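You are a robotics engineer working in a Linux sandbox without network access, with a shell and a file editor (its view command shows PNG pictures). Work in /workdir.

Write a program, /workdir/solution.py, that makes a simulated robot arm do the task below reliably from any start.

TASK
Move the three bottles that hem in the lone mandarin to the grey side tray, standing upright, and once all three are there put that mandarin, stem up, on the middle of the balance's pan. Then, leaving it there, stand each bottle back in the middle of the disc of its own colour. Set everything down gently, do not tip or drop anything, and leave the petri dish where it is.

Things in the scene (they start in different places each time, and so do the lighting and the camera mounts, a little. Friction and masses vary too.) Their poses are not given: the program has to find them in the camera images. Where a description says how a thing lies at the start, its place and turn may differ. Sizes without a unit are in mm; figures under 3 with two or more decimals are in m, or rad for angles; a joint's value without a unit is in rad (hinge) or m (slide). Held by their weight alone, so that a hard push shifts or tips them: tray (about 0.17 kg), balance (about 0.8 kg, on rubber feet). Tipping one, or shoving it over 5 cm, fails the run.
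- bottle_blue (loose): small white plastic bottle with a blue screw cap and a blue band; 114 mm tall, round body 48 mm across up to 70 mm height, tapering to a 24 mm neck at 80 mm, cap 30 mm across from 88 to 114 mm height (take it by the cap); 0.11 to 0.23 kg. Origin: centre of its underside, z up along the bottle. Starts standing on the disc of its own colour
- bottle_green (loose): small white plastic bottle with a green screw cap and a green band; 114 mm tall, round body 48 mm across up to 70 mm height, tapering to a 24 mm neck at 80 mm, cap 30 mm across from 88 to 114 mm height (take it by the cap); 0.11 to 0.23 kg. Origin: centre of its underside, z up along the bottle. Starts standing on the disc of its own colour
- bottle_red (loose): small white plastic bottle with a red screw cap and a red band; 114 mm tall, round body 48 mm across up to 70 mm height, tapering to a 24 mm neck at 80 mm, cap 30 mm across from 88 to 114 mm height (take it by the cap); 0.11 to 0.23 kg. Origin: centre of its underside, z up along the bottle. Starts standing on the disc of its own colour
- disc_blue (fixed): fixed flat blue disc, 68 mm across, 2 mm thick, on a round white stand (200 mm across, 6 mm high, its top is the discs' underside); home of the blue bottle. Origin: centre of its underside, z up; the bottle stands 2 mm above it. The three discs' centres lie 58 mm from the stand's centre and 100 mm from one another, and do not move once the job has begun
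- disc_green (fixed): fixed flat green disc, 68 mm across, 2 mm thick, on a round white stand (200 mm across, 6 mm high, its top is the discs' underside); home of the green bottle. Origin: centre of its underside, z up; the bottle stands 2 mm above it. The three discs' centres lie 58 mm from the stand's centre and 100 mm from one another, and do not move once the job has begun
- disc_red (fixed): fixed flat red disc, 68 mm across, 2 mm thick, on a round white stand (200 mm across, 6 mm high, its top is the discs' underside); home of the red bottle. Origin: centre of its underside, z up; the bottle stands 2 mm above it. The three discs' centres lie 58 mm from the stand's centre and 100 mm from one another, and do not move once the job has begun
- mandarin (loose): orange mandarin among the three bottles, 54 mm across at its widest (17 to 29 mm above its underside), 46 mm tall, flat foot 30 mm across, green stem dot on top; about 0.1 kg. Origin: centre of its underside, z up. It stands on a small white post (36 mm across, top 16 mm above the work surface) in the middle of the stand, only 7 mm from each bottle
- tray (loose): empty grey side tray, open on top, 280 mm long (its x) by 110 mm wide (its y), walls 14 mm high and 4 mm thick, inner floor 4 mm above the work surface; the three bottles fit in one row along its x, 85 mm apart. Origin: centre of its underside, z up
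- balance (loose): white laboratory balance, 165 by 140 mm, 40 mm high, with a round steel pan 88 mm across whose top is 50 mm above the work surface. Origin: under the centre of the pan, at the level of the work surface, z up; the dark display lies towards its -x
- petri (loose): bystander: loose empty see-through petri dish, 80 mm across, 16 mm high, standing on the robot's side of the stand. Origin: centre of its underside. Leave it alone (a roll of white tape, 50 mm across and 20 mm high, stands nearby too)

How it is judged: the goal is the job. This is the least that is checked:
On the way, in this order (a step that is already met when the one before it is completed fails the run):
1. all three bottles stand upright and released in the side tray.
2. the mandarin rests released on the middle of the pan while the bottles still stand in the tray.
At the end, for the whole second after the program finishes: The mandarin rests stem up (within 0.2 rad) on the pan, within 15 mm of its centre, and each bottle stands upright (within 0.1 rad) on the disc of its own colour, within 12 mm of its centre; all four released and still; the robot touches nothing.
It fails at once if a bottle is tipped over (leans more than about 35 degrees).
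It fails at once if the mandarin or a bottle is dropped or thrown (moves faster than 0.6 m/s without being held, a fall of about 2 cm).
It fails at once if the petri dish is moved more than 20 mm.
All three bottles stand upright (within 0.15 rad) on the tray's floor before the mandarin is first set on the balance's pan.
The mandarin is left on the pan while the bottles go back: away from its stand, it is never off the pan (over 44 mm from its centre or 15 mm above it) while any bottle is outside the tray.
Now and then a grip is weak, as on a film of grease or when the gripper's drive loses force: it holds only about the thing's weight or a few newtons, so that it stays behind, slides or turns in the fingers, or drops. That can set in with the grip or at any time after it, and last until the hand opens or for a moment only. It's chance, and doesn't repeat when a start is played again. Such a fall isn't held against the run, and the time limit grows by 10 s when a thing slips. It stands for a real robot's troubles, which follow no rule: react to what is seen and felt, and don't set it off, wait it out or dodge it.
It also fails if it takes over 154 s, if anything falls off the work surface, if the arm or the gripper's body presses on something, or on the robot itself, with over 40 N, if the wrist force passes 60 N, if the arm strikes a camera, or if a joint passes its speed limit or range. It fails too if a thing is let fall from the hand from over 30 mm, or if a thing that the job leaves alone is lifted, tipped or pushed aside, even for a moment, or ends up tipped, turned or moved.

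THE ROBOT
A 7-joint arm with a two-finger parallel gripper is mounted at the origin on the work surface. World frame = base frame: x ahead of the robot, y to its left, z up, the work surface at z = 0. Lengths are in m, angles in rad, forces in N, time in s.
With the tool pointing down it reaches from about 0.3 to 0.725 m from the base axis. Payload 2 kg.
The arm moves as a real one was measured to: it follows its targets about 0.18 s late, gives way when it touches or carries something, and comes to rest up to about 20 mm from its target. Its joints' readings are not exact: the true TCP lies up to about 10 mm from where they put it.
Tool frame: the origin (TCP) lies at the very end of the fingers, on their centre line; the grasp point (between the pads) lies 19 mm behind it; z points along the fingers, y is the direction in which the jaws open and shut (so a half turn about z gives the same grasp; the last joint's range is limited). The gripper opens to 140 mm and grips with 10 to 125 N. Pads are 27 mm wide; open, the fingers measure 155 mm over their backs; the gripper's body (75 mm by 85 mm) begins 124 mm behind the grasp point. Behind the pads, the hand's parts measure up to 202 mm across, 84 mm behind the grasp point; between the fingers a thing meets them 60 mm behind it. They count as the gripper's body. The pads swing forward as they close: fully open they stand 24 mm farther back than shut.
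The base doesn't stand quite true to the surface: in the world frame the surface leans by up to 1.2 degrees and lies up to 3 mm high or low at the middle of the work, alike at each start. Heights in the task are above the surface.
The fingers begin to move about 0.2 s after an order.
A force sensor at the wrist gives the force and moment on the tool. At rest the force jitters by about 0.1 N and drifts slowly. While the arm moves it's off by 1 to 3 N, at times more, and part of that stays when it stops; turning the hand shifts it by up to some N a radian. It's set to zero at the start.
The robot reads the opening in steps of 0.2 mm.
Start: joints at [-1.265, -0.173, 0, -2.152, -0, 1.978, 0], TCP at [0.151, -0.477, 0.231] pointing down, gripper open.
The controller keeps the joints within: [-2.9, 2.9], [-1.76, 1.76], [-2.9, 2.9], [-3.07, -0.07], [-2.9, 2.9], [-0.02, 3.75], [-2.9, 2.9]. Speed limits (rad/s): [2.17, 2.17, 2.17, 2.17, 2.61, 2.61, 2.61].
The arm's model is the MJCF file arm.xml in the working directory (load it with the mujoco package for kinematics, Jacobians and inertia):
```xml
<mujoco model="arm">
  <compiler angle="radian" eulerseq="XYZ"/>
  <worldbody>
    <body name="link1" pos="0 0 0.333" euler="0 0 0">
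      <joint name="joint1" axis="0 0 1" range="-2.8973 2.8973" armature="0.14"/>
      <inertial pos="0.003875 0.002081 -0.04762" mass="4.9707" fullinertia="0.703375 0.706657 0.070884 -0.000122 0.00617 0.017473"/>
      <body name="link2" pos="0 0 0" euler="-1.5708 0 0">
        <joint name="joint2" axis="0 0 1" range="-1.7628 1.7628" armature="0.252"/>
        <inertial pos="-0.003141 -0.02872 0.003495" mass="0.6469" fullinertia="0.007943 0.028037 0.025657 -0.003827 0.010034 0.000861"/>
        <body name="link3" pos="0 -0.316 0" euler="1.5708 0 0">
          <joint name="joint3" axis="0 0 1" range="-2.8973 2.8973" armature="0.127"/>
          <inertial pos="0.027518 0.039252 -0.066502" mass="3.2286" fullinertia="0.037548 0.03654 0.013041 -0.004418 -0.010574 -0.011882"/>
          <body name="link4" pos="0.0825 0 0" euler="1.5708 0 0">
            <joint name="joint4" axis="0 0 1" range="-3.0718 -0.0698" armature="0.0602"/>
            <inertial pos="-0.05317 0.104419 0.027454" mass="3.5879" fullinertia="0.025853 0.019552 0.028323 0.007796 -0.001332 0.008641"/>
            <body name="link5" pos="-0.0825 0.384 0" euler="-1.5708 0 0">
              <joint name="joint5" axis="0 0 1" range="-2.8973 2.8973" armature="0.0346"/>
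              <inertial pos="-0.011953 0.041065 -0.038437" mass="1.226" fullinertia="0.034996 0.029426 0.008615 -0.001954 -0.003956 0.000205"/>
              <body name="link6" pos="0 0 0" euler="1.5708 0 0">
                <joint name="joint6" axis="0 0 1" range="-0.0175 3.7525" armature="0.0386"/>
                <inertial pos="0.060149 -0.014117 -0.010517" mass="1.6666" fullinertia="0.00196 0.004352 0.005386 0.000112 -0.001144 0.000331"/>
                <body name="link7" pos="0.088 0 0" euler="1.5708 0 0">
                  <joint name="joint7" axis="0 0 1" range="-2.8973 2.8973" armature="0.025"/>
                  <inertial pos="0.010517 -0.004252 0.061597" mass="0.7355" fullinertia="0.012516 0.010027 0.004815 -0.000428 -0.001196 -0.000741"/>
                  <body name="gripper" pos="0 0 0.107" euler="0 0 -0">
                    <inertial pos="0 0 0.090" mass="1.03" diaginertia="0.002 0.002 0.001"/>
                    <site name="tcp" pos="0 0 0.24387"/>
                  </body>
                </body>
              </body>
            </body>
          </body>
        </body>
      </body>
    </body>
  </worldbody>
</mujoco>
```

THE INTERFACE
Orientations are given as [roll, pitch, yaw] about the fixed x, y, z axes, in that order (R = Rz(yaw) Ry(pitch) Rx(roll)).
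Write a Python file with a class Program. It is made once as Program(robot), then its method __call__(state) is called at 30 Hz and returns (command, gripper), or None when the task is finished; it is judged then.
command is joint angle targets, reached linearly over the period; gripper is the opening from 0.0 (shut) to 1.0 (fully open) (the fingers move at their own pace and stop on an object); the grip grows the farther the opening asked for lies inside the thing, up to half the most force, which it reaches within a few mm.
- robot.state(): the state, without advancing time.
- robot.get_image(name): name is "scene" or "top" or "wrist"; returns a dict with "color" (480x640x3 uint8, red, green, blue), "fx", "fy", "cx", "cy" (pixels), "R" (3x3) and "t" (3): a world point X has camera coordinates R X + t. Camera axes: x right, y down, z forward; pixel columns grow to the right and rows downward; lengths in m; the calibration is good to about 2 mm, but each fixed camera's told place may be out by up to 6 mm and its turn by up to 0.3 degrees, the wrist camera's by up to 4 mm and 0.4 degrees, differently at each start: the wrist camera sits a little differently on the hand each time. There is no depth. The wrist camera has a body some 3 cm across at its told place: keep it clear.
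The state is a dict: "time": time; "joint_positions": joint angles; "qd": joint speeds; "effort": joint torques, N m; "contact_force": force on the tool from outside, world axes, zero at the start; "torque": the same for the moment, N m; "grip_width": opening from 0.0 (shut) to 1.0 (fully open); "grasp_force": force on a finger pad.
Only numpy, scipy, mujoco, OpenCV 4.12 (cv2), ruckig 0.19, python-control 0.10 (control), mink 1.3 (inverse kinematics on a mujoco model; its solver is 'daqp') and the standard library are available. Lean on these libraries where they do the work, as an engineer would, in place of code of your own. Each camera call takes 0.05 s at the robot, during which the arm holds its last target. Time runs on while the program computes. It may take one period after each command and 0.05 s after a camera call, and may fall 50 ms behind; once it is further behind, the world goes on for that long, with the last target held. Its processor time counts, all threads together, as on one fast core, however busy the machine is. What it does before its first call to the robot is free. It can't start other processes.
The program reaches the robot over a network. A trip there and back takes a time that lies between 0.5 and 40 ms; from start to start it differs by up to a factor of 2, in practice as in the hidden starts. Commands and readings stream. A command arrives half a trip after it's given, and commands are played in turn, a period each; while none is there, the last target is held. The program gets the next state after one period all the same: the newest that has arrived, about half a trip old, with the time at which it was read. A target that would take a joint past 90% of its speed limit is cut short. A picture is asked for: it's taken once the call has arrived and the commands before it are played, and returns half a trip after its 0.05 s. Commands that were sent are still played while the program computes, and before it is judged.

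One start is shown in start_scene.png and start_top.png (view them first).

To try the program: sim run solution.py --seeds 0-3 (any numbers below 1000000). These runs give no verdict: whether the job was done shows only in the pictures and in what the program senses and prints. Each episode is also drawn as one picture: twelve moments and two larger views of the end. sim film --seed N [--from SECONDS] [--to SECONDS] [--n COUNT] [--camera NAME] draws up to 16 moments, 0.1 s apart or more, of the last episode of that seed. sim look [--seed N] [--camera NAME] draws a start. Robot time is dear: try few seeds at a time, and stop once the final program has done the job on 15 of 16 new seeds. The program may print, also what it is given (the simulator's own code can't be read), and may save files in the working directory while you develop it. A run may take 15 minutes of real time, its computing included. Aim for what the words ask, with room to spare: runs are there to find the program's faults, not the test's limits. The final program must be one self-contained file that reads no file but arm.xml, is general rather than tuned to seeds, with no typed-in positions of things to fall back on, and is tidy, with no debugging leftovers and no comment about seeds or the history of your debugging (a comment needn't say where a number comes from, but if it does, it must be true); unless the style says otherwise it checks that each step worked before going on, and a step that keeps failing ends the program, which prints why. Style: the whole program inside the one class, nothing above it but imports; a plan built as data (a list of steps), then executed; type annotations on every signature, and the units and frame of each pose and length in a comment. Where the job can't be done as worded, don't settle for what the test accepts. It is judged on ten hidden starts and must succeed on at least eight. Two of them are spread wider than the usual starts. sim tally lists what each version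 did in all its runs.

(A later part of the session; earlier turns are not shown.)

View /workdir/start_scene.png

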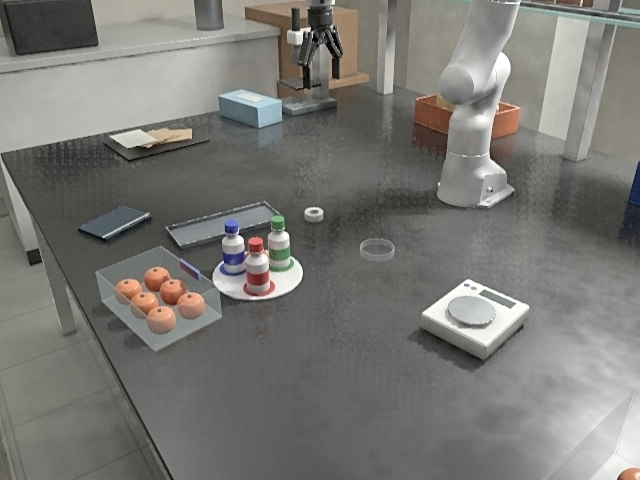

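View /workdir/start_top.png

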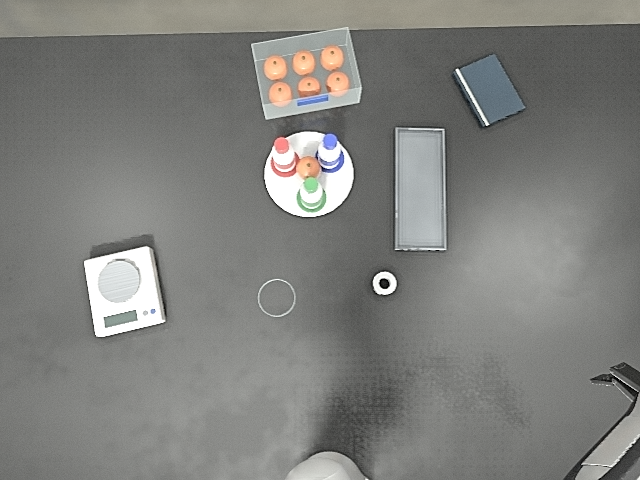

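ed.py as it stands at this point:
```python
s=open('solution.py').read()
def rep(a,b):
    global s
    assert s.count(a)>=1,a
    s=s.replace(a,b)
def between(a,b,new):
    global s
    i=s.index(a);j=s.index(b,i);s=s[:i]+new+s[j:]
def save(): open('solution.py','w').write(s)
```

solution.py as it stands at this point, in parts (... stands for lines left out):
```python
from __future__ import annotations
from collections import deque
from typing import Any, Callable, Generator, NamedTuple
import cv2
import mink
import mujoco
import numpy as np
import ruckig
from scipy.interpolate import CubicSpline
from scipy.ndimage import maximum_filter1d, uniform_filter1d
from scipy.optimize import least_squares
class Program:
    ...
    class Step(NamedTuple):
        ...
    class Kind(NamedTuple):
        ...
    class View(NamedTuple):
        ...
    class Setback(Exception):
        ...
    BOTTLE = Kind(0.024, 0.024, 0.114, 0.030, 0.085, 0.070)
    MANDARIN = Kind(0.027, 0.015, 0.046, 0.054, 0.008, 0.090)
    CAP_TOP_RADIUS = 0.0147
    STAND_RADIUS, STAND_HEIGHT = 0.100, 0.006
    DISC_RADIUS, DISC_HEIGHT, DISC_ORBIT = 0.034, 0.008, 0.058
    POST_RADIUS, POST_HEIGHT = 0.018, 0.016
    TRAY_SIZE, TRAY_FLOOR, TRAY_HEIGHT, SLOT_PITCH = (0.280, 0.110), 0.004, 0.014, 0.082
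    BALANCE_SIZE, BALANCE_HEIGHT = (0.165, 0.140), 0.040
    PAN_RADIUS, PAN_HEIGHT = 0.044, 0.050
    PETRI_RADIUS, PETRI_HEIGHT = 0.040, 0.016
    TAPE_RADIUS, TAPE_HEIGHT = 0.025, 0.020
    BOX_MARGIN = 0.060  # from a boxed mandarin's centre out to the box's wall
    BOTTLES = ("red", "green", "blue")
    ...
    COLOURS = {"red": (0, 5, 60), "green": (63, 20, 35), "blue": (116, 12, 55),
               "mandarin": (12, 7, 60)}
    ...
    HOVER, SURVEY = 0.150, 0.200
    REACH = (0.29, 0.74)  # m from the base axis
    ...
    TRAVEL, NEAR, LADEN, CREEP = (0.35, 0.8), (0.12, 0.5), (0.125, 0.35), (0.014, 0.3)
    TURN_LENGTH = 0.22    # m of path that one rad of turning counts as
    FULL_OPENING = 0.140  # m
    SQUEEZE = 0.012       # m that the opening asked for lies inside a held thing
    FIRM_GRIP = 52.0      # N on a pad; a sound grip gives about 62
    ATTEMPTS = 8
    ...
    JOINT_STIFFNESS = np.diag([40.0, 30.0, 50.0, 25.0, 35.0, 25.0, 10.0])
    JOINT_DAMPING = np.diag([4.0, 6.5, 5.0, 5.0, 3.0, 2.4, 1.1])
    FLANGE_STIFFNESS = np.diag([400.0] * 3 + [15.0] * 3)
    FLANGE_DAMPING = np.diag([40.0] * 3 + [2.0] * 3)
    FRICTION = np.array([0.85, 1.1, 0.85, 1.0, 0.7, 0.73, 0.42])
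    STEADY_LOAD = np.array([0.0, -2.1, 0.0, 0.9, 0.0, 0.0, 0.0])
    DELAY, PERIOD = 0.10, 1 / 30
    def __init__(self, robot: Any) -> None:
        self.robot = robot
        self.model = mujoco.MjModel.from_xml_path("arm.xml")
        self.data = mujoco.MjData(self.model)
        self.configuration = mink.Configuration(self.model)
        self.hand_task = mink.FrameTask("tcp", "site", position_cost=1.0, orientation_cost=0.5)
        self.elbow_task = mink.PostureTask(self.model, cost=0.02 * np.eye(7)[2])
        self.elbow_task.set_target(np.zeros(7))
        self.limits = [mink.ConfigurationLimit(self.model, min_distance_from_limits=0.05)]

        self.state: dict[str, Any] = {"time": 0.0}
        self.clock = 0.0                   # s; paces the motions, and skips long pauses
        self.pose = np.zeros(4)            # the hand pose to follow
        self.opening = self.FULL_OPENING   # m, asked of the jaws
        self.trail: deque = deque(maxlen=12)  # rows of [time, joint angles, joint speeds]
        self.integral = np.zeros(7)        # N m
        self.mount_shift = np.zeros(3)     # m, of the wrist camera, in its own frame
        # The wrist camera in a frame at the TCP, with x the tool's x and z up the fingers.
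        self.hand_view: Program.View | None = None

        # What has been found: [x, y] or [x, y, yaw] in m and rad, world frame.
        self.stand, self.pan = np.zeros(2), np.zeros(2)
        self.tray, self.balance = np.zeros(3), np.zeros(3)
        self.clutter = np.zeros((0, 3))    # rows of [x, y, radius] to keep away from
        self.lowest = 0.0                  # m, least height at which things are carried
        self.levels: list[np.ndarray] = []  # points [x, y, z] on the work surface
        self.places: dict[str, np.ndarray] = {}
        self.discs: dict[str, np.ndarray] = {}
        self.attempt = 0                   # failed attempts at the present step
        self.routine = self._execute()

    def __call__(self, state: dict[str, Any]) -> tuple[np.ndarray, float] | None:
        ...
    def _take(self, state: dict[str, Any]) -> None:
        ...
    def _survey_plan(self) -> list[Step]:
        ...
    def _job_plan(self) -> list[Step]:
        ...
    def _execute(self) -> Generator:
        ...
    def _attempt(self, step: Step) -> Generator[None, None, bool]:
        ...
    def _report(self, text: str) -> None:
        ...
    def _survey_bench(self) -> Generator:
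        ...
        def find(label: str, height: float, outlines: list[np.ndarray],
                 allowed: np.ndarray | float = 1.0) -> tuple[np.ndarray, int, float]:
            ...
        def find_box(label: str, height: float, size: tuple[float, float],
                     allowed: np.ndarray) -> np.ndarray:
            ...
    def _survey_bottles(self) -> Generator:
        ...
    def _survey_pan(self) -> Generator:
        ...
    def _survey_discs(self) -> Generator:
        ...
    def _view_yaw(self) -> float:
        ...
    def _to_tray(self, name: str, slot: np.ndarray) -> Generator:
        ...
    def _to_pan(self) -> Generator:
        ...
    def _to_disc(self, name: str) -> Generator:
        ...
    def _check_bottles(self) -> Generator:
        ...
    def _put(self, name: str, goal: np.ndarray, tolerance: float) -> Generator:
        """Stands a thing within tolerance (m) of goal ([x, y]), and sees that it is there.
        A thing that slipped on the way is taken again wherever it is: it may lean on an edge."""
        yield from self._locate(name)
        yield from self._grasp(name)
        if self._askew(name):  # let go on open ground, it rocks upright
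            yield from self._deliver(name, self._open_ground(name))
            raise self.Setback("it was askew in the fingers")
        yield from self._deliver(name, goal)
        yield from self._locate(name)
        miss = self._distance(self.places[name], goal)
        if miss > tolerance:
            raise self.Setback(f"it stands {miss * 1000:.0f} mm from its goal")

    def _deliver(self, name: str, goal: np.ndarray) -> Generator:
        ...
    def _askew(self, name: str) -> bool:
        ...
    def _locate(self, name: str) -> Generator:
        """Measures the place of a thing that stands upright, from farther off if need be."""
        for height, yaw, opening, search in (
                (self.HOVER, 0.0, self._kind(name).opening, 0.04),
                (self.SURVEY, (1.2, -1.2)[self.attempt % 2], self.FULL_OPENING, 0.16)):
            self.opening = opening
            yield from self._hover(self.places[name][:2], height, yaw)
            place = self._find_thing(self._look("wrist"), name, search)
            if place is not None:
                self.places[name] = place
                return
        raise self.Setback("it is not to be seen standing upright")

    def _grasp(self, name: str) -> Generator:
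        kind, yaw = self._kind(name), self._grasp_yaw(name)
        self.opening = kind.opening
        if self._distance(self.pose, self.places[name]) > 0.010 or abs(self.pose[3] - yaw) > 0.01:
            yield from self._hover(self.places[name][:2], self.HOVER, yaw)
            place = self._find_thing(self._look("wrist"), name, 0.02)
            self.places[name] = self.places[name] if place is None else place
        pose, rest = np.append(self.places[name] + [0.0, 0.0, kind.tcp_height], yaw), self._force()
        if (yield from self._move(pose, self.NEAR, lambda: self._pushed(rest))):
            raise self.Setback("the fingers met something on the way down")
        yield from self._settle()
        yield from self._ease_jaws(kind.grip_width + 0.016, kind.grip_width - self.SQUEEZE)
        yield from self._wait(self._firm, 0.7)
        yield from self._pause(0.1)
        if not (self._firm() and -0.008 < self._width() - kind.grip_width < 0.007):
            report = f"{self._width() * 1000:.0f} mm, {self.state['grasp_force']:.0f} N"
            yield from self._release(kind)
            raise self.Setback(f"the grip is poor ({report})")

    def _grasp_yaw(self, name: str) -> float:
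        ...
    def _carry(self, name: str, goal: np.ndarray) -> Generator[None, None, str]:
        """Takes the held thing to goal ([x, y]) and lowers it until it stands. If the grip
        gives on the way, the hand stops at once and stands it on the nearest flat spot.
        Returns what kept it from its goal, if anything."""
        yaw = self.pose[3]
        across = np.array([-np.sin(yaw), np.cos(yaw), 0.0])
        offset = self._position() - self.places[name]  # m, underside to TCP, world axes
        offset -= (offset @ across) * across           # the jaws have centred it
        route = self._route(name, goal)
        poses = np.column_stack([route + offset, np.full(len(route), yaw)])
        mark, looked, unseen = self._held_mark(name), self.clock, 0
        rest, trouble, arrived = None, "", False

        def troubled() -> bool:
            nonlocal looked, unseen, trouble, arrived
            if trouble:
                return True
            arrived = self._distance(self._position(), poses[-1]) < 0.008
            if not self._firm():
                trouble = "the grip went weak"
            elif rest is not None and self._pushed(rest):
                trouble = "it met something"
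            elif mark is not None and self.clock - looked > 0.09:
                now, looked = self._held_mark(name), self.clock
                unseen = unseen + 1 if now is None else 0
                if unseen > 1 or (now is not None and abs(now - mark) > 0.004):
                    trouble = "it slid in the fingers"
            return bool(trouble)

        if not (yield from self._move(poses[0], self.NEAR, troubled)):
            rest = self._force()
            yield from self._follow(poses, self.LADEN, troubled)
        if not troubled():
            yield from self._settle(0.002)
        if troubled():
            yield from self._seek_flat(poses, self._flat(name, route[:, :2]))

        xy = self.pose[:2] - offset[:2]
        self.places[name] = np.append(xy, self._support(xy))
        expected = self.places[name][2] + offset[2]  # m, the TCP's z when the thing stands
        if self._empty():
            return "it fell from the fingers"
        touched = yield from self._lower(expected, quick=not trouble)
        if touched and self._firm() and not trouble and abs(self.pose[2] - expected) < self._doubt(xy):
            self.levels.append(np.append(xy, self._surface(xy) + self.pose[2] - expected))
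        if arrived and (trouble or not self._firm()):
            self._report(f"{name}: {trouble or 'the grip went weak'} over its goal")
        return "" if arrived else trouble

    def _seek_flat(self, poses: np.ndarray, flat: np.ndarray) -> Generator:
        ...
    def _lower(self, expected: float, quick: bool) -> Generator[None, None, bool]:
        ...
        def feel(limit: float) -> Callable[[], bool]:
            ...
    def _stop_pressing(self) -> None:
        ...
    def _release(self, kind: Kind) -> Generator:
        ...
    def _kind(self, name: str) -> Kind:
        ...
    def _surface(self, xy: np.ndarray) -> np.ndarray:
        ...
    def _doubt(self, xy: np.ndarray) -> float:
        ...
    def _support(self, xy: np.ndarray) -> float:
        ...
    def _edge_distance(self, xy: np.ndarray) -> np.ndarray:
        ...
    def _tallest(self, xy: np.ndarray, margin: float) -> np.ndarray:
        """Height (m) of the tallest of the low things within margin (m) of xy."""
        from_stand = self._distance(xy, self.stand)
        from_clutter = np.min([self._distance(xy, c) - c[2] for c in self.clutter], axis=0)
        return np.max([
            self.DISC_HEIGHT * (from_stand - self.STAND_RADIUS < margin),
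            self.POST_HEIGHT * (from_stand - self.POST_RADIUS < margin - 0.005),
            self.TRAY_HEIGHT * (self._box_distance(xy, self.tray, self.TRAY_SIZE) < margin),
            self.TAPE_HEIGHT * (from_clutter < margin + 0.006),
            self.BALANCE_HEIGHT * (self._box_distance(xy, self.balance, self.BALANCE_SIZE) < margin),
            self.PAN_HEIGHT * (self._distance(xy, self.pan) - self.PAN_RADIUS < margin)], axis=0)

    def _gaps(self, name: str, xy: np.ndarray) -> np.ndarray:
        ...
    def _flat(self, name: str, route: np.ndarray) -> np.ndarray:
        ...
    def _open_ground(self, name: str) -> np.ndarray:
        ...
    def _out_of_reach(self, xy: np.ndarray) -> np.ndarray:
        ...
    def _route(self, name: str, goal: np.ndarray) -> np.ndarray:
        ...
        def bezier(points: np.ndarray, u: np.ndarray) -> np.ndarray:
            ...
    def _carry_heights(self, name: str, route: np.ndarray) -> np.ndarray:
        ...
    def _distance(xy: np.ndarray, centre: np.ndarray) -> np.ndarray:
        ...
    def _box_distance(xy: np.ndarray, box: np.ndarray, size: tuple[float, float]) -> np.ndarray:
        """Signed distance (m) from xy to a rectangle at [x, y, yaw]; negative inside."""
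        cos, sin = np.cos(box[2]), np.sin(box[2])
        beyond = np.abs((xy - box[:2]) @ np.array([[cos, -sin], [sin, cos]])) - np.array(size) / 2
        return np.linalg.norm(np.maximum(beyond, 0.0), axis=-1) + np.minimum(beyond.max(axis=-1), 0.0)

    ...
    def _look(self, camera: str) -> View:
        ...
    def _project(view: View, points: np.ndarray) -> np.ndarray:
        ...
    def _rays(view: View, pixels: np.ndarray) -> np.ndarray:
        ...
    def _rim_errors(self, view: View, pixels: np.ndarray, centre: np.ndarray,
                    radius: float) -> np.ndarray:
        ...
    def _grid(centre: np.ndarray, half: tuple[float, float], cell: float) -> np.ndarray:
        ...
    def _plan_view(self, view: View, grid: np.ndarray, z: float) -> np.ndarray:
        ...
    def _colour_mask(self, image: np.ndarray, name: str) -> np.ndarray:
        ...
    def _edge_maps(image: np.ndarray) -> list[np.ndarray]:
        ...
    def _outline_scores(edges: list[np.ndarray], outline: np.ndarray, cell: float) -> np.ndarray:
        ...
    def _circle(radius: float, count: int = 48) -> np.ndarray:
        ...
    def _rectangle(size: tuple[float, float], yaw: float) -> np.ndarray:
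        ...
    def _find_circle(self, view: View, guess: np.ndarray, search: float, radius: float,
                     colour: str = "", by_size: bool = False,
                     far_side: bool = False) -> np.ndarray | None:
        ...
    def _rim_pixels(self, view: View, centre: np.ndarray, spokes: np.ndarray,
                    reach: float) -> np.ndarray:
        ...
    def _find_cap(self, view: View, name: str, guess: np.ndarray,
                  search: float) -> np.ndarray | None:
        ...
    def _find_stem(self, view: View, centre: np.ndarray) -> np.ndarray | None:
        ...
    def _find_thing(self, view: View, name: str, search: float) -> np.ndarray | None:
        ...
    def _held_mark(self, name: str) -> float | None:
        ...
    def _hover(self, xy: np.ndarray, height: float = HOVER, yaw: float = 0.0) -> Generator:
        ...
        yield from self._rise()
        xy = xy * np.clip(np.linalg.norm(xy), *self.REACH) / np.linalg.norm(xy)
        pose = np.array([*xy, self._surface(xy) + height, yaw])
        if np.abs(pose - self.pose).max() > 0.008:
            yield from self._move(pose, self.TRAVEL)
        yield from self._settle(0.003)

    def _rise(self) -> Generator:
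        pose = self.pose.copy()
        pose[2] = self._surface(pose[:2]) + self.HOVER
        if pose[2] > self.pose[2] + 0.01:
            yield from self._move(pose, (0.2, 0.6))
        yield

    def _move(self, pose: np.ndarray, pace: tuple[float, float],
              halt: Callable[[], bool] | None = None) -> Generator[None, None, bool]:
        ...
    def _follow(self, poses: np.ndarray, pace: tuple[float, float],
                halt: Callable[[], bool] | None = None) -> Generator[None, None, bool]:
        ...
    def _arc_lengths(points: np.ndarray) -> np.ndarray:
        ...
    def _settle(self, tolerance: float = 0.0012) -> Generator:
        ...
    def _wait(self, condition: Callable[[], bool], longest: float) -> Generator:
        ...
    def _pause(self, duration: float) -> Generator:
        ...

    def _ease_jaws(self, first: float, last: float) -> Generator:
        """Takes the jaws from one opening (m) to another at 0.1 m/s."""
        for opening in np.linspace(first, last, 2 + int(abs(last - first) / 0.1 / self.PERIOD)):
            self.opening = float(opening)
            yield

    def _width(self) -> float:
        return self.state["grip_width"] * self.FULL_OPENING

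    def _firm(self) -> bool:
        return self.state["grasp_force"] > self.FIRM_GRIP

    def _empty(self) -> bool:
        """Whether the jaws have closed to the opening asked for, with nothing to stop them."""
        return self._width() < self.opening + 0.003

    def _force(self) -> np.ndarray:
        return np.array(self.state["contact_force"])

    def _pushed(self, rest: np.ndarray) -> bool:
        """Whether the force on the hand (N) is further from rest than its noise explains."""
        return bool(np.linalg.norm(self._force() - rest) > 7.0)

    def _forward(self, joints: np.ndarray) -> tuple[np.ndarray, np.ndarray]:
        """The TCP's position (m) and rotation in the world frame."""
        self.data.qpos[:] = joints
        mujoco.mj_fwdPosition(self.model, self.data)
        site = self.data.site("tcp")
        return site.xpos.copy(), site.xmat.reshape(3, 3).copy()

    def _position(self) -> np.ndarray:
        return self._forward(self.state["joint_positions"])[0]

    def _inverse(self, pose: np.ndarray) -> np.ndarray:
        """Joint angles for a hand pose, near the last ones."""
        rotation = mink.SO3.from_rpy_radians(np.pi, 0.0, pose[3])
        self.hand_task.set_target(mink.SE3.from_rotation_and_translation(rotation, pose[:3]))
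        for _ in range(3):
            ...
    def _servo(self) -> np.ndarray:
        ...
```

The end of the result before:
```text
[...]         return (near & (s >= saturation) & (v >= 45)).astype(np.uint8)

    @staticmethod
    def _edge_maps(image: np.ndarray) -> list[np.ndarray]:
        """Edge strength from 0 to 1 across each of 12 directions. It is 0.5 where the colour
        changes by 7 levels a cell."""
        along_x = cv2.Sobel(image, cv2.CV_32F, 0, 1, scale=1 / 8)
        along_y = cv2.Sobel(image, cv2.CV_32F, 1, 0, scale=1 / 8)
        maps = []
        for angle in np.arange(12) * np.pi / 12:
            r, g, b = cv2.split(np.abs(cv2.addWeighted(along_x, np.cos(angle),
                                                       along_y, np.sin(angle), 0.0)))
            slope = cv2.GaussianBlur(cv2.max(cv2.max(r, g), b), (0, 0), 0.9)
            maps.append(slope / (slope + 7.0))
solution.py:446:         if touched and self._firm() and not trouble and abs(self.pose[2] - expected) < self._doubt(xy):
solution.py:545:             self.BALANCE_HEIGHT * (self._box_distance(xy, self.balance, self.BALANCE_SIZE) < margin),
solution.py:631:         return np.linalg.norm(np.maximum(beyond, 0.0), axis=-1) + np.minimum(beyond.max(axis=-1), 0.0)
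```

```bash
cd /workdir; python - <<'E'
from ed import *
rep('''        if touched and self._firm() and not trouble and abs(self.pose[2] - expected) < self._doubt(xy):
            self.levels.append(np.append(xy, self._surface(xy) + self.pose[2] - expected))
''','''        error = self.pose[2] - expected  # m, of the surface's level here
        if touched and self._firm() and not trouble and abs(error) < self._doubt(xy):
            self.levels.append(np.append(xy, self._surface(xy) + error))
''')
rep('''            self.BALANCE_HEIGHT * (self._box_distance(xy, self.balance, self.BALANCE_SIZE) < margin),
''','''            self.BALANCE_HEIGHT * (from_balance < margin),
''')
rep('''        from_clutter = np.min([self._distance(xy, c)''','''        from_balance = self._box_distance(xy, self.balance, self.BALANCE_SIZE)
        from_clutter = np.min([self._distance(xy, c)''')
rep('''        return np.linalg.norm(np.maximum(beyond, 0.0), axis=-1) + np.minimum(beyond.max(axis=-1), 0.0)''','''        outside = np.linalg.norm(np.maximum(beyond, 0.0), axis=-1)
        return outside + np.minimum(beyond.max(axis=-1), 0.0)''')
rep('''        miss = self._distance(self.places[name], goal)
        if miss > tolerance:
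            raise self.Setback(f"it stands {miss * 1000:.0f} mm from its goal")
''','''        miss = self._distance(self.places[name], goal)  # m
        self._report(f"{name} stands {miss * 1000:.1f} mm from its goal")
        if miss > tolerance:
            raise self.Setback("it stands too far from its goal")
''')
rep('''        for height, yaw, opening, search in (
''','''        for height, yaw, opening, search in (  # m, rad, m, m round where it last was
''')
rep('''        self.places: dict[str, np.ndarray] = {}
        self.discs: dict[str, np.ndarray] = {}
''','''        self.places: dict[str, np.ndarray] = {}  # [x, y, z] of each bottle and the mandarin
        self.discs: dict[str, np.ndarray] = {}   # [x, y] of each bottle's disc
''')
rep('''    def _grasp(self, name: str) -> Generator:
''','''    def _grasp(self, name: str) -> Generator:
        """Comes straight down round a thing and grips it."""
''')
rep('''    def _rise(self) -> Generator:
''','''    def _rise(self) -> Generator:
        """Lifts the hand straight up to the height at which it travels."""
''')
rep('''    def _width(self) -> float:
''','''    def _width(self) -> float:
        """The opening between the pads, m."""
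''')
rep('''    def _force(self) -> np.ndarray:
''','''    def _force(self) -> np.ndarray:
        """The force on the hand, N, world axes."""
''')
rep('''    def _position(self) -> np.ndarray:
''','''    def _position(self) -> np.ndarray:
        """Where the joint readings put the TCP, m, world frame."""
''')
save()
E
sim run solution.py --seeds 100-103
```

```text
seed 100: ran (84.8 s, 0.79 s of it while the program computed)
  peaks (forces smoothed over 0.04 s; joint_speed as a share of its limit): {'wrist_N': 3.14, 'joint_speed': 0.63}
  printed:
      0.1 s  find the things on the bench: done
      5.8 s  find the bottles: done
     14.6 s  red stands 0.5 mm from its goal
     14.6 s  stand the red bottle in the tray: done
     24.0 s  green stands 0.9 mm from its goal
     24.0 s  stand the green bottle in the tray: done
     35.3 s  blue stands 1.2 mm from its goal
     35.3 s  stand the blue bottle in the tray: done
     37.8 s  measure the pan: done
     48.4 s  mandarin stands 0.3 mm from its goal
     48.4 s  put the mandarin on the pan: done
     50.2 s  measure the discs: done
     59.9 s  blue stands 1.1 mm from its goal
     59.9 s  stand the blue bottle on its disc: done
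     65.0 s  stand the green bottle on its disc: the grip went weak
     73.2 s  green stands 1.1 mm from its goal
     73.2 s  stand the green bottle on its disc: done
     82.4 s  red stands 1.5 mm from its goal
     82.4 s  stand the red bottle on its disc: done
     83.5 s  check the bottles: done
     83.5 s  finished
seed 101: ran (101.21 s, 0.92 s of it while the program computed)
  peaks (forces smoothed over 0.04 s; joint_speed as a share of its limit): {'wrist_N': 6.36, 'joint_speed': 0.63}
  printed:
      0.1 s  find the things on the bench: done
      5.2 s  find the bottles: done
     15.2 s  blue stands 1.1 mm from its goal
     15.2 s  stand the blue bottle in the tray: done
     26.4 s  red stands 1.1 mm from its goal
     26.4 s  stand the red bottle in the tray: done
     38.8 s  green stands 1.1 mm from its goal
     38.8 s  stand the green bottle in the tray: done
     41.6 s  measure the pan: done
     46.6 s  put the mandarin on the pan: the grip went weak
     54.8 s  put the mandarin on the pan: it slid in the fingers
     64.1 s  mandarin stands 1.7 mm from its goal
     64.1 s  put the mandarin on the pan: done
     65.8 s  measure the discs: done
     77.2 s  green stands 0.7 mm from its goal
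     77.2 s  stand the green bottle on its disc: done
     88.3 s  red stands 1.0 mm from its goal
     88.3 s  stand the red bottle on its disc: done
     98.9 s  blue stands 0.8 mm from its goal
     98.9 s  stand the blue bottle on its disc: done
     99.9 s  check the bottles: done
     99.9 s  finished
seed 102: ran (87.52 s, 0.88 s of it while the program computed)
  peaks (forces smoothed over 0.04 s; joint_speed as a share of its limit): {'wrist_N': 3.77, 'joint_speed': 0.63}
  printed:
      0.1 s  find the things on the bench: done
      5.0 s  find the bottles: done
     14.8 s  blue stands 1.1 mm from its goal
     14.8 s  stand the blue bottle in the tray: done
     26.0 s  red stands 0.8 mm from its goal
     26.0 s  stand the red bottle in the tray: done
     38.3 s  green stands 1.9 mm from its goal
     38.3 s  stand the green bottle in the tray: done
     41.0 s  measure the pan: done
     51.5 s  mandarin stands 2.3 mm from its goal
     51.5 s  put the mandarin on the pan: done
     53.2 s  measure the discs: done
     62.3 s  green: the grip went weak over its goal
     63.8 s  green stands 0.8 mm from its goal
     63.8 s  stand the green bottle on its disc: done
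     75.0 s  red stands 0.8 mm from its goal
     75.0 s  stand the red bottle on its disc: done
     85.2 s  blue stands 0.9 mm from its goal
     85.2 s  stand the blue bottle on its disc: done
     86.2 s  check the bottles: done
     86.2 s  finished
seed 103: ran (89.53 s, 0.88 s of it while the program computed)
  peaks (forces smoothed over 0.04 s; joint_speed as a share of its limit): {'wrist_N': 3.42, 'joint_speed': 0.63}
  printed:
      0.1 s  find the things on the bench: done
      5.4 s  find the bottles: done
     14.7 s  red stands 1.1 mm from its goal
     14.7 s  stand the red bottle in the tray: done
     27.5 s  green stands 1.3 mm from its goal
     27.5 s  stand the green bottle in the tray: done
     38.1 s  blue stands 1.5 mm from its goal
     38.1 s  stand the blue bottle in the tray: done
     40.6 s  measure the pan: done
     51.1 s  mandarin stands 1.9 mm from its goal
     51.1 s  put the mandarin on the pan: done
     52.8 s  measure the discs: done
     57.5 s  stand the blue bottle on its disc: the grip went weak
     67.2 s  blue stands 0.4 mm from its goal
     67.2 s  stand the blue bottle on its disc: done
     77.3 s  green stands 0.6 mm from its goal
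     77.3 s  stand the green bottle on its disc: done
     87.2 s  red stands 0.4 mm from its goal
     87.2 s  stand the red bottle on its disc: done
     88.2 s  check the bottles: done
     88.2 s  finished
seed 100 drawn, picture: /workdir/pics/film_41_100.png
seed 101 drawn, picture: /workdir/pics/film_41_101.png
seed 102 drawn, picture: /workdir/pics/film_41_102.png
seed 103 drawn, picture: /workdir/pics/film_41_103.png
4 run
```

View /workdir/pics/film_41_101.png

```bash
cd /workdir; sim run solution.py --seeds 104-107 > o2.txt; grep -v ': done' o2.txt
```

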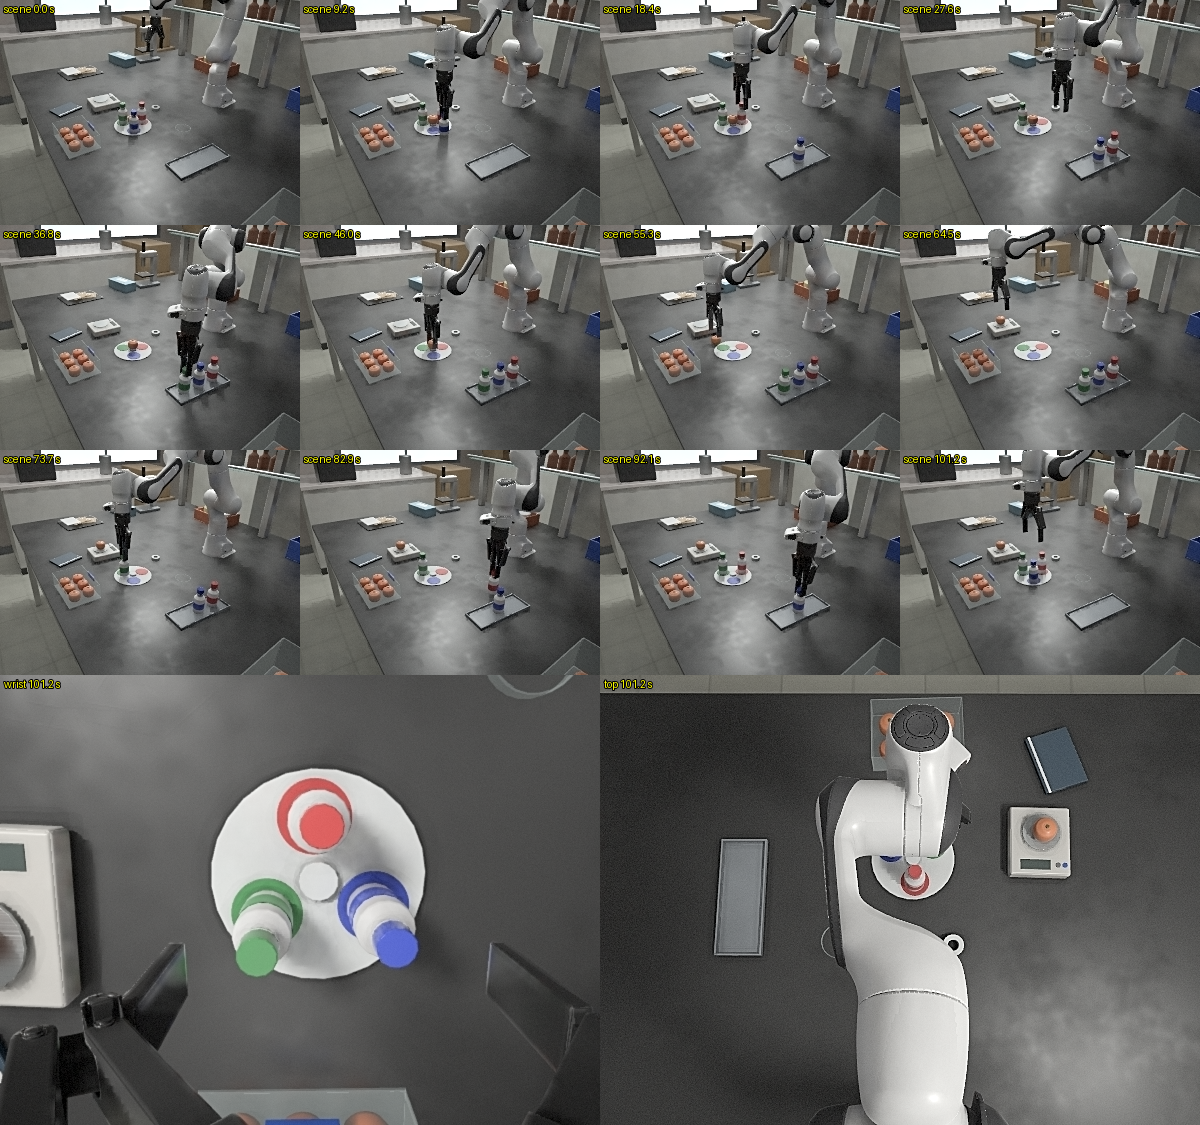

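```text
seed 104: ran (88.04 s, 0.73 s of it while the program computed)
  peaks (forces smoothed over 0.04 s; joint_speed as a share of its limit): {'wrist_N': 3.12, 'joint_speed': 0.63}
  printed:
     13.7 s  green stands 1.4 mm from its goal
     22.7 s  red stands 0.8 mm from its goal
     27.6 s  stand the blue bottle in the tray: the grip went weak
     37.4 s  blue stands 0.9 mm from its goal
     46.9 s  put the mandarin on the pan: the grip went weak
     56.9 s  mandarin stands 1.0 mm from its goal
     68.0 s  blue stands 0.9 mm from its goal
     77.2 s  red stands 0.6 mm from its goal
     85.7 s  green stands 0.3 mm from its goal
     86.7 s  finished
seed 105: ran (84.03 s, 0.84 s of it while the program computed)
  peaks (forces smoothed over 0.04 s; joint_speed as a share of its limit): {'wrist_N': 3.21, 'joint_speed': 0.63}
  printed:
     13.8 s  blue stands 1.0 mm from its goal
     26.2 s  green stands 1.2 mm from its goal
     37.2 s  red stands 0.7 mm from its goal
     51.2 s  mandarin stands 0.9 mm from its goal
     63.4 s  red stands 1.2 mm from its goal
     72.6 s  green stands 0.9 mm from its goal
     81.6 s  blue stands 1.0 mm from its goal
     82.7 s  finished
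seed 106: ran (85.19 s, 0.82 s of it while the program computed)
  peaks (forces smoothed over 0.04 s; joint_speed as a share of its limit): {'wrist_N': 3.22, 'joint_speed': 0.63}
  printed:
     14.6 s  green stands 1.1 mm from its goal
     25.5 s  red stands 1.0 mm from its goal
     37.5 s  blue stands 1.5 mm from its goal
     49.7 s  mandarin stands 0.9 mm from its goal
     62.1 s  blue stands 0.6 mm from its goal
     73.1 s  red stands 0.5 mm from its goal
     82.8 s  green stands 0.8 mm from its goal
     83.9 s  finished
seed 107: ran (81.08 s, 0.82 s of it while the program computed)
  peaks (forces smoothed over 0.04 s; joint_speed as a share of its limit): {'wrist_N': 3.58, 'joint_speed': 0.63}
  printed:
     13.9 s  green stands 1.3 mm from its goal
     24.0 s  blue stands 0.9 mm from its goal
     34.9 s  red stands 0.9 mm from its goal
     48.0 s  mandarin stands 0.6 mm from its goal
     59.9 s  red stands 0.9 mm from its goal
     69.7 s  blue stands 0.9 mm from its goal
     78.7 s  green stands 0.9 mm from its goal
     79.8 s  finished
seed 104 drawn, picture: /workdir/pics/film_45_104.png
seed 105 drawn, picture: /workdir/pics/film_45_105.png
seed 106 drawn, picture: /workdir/pics/film_45_106.png
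seed 107 drawn, picture: /workdir/pics/film_45_107.png
4 run
```

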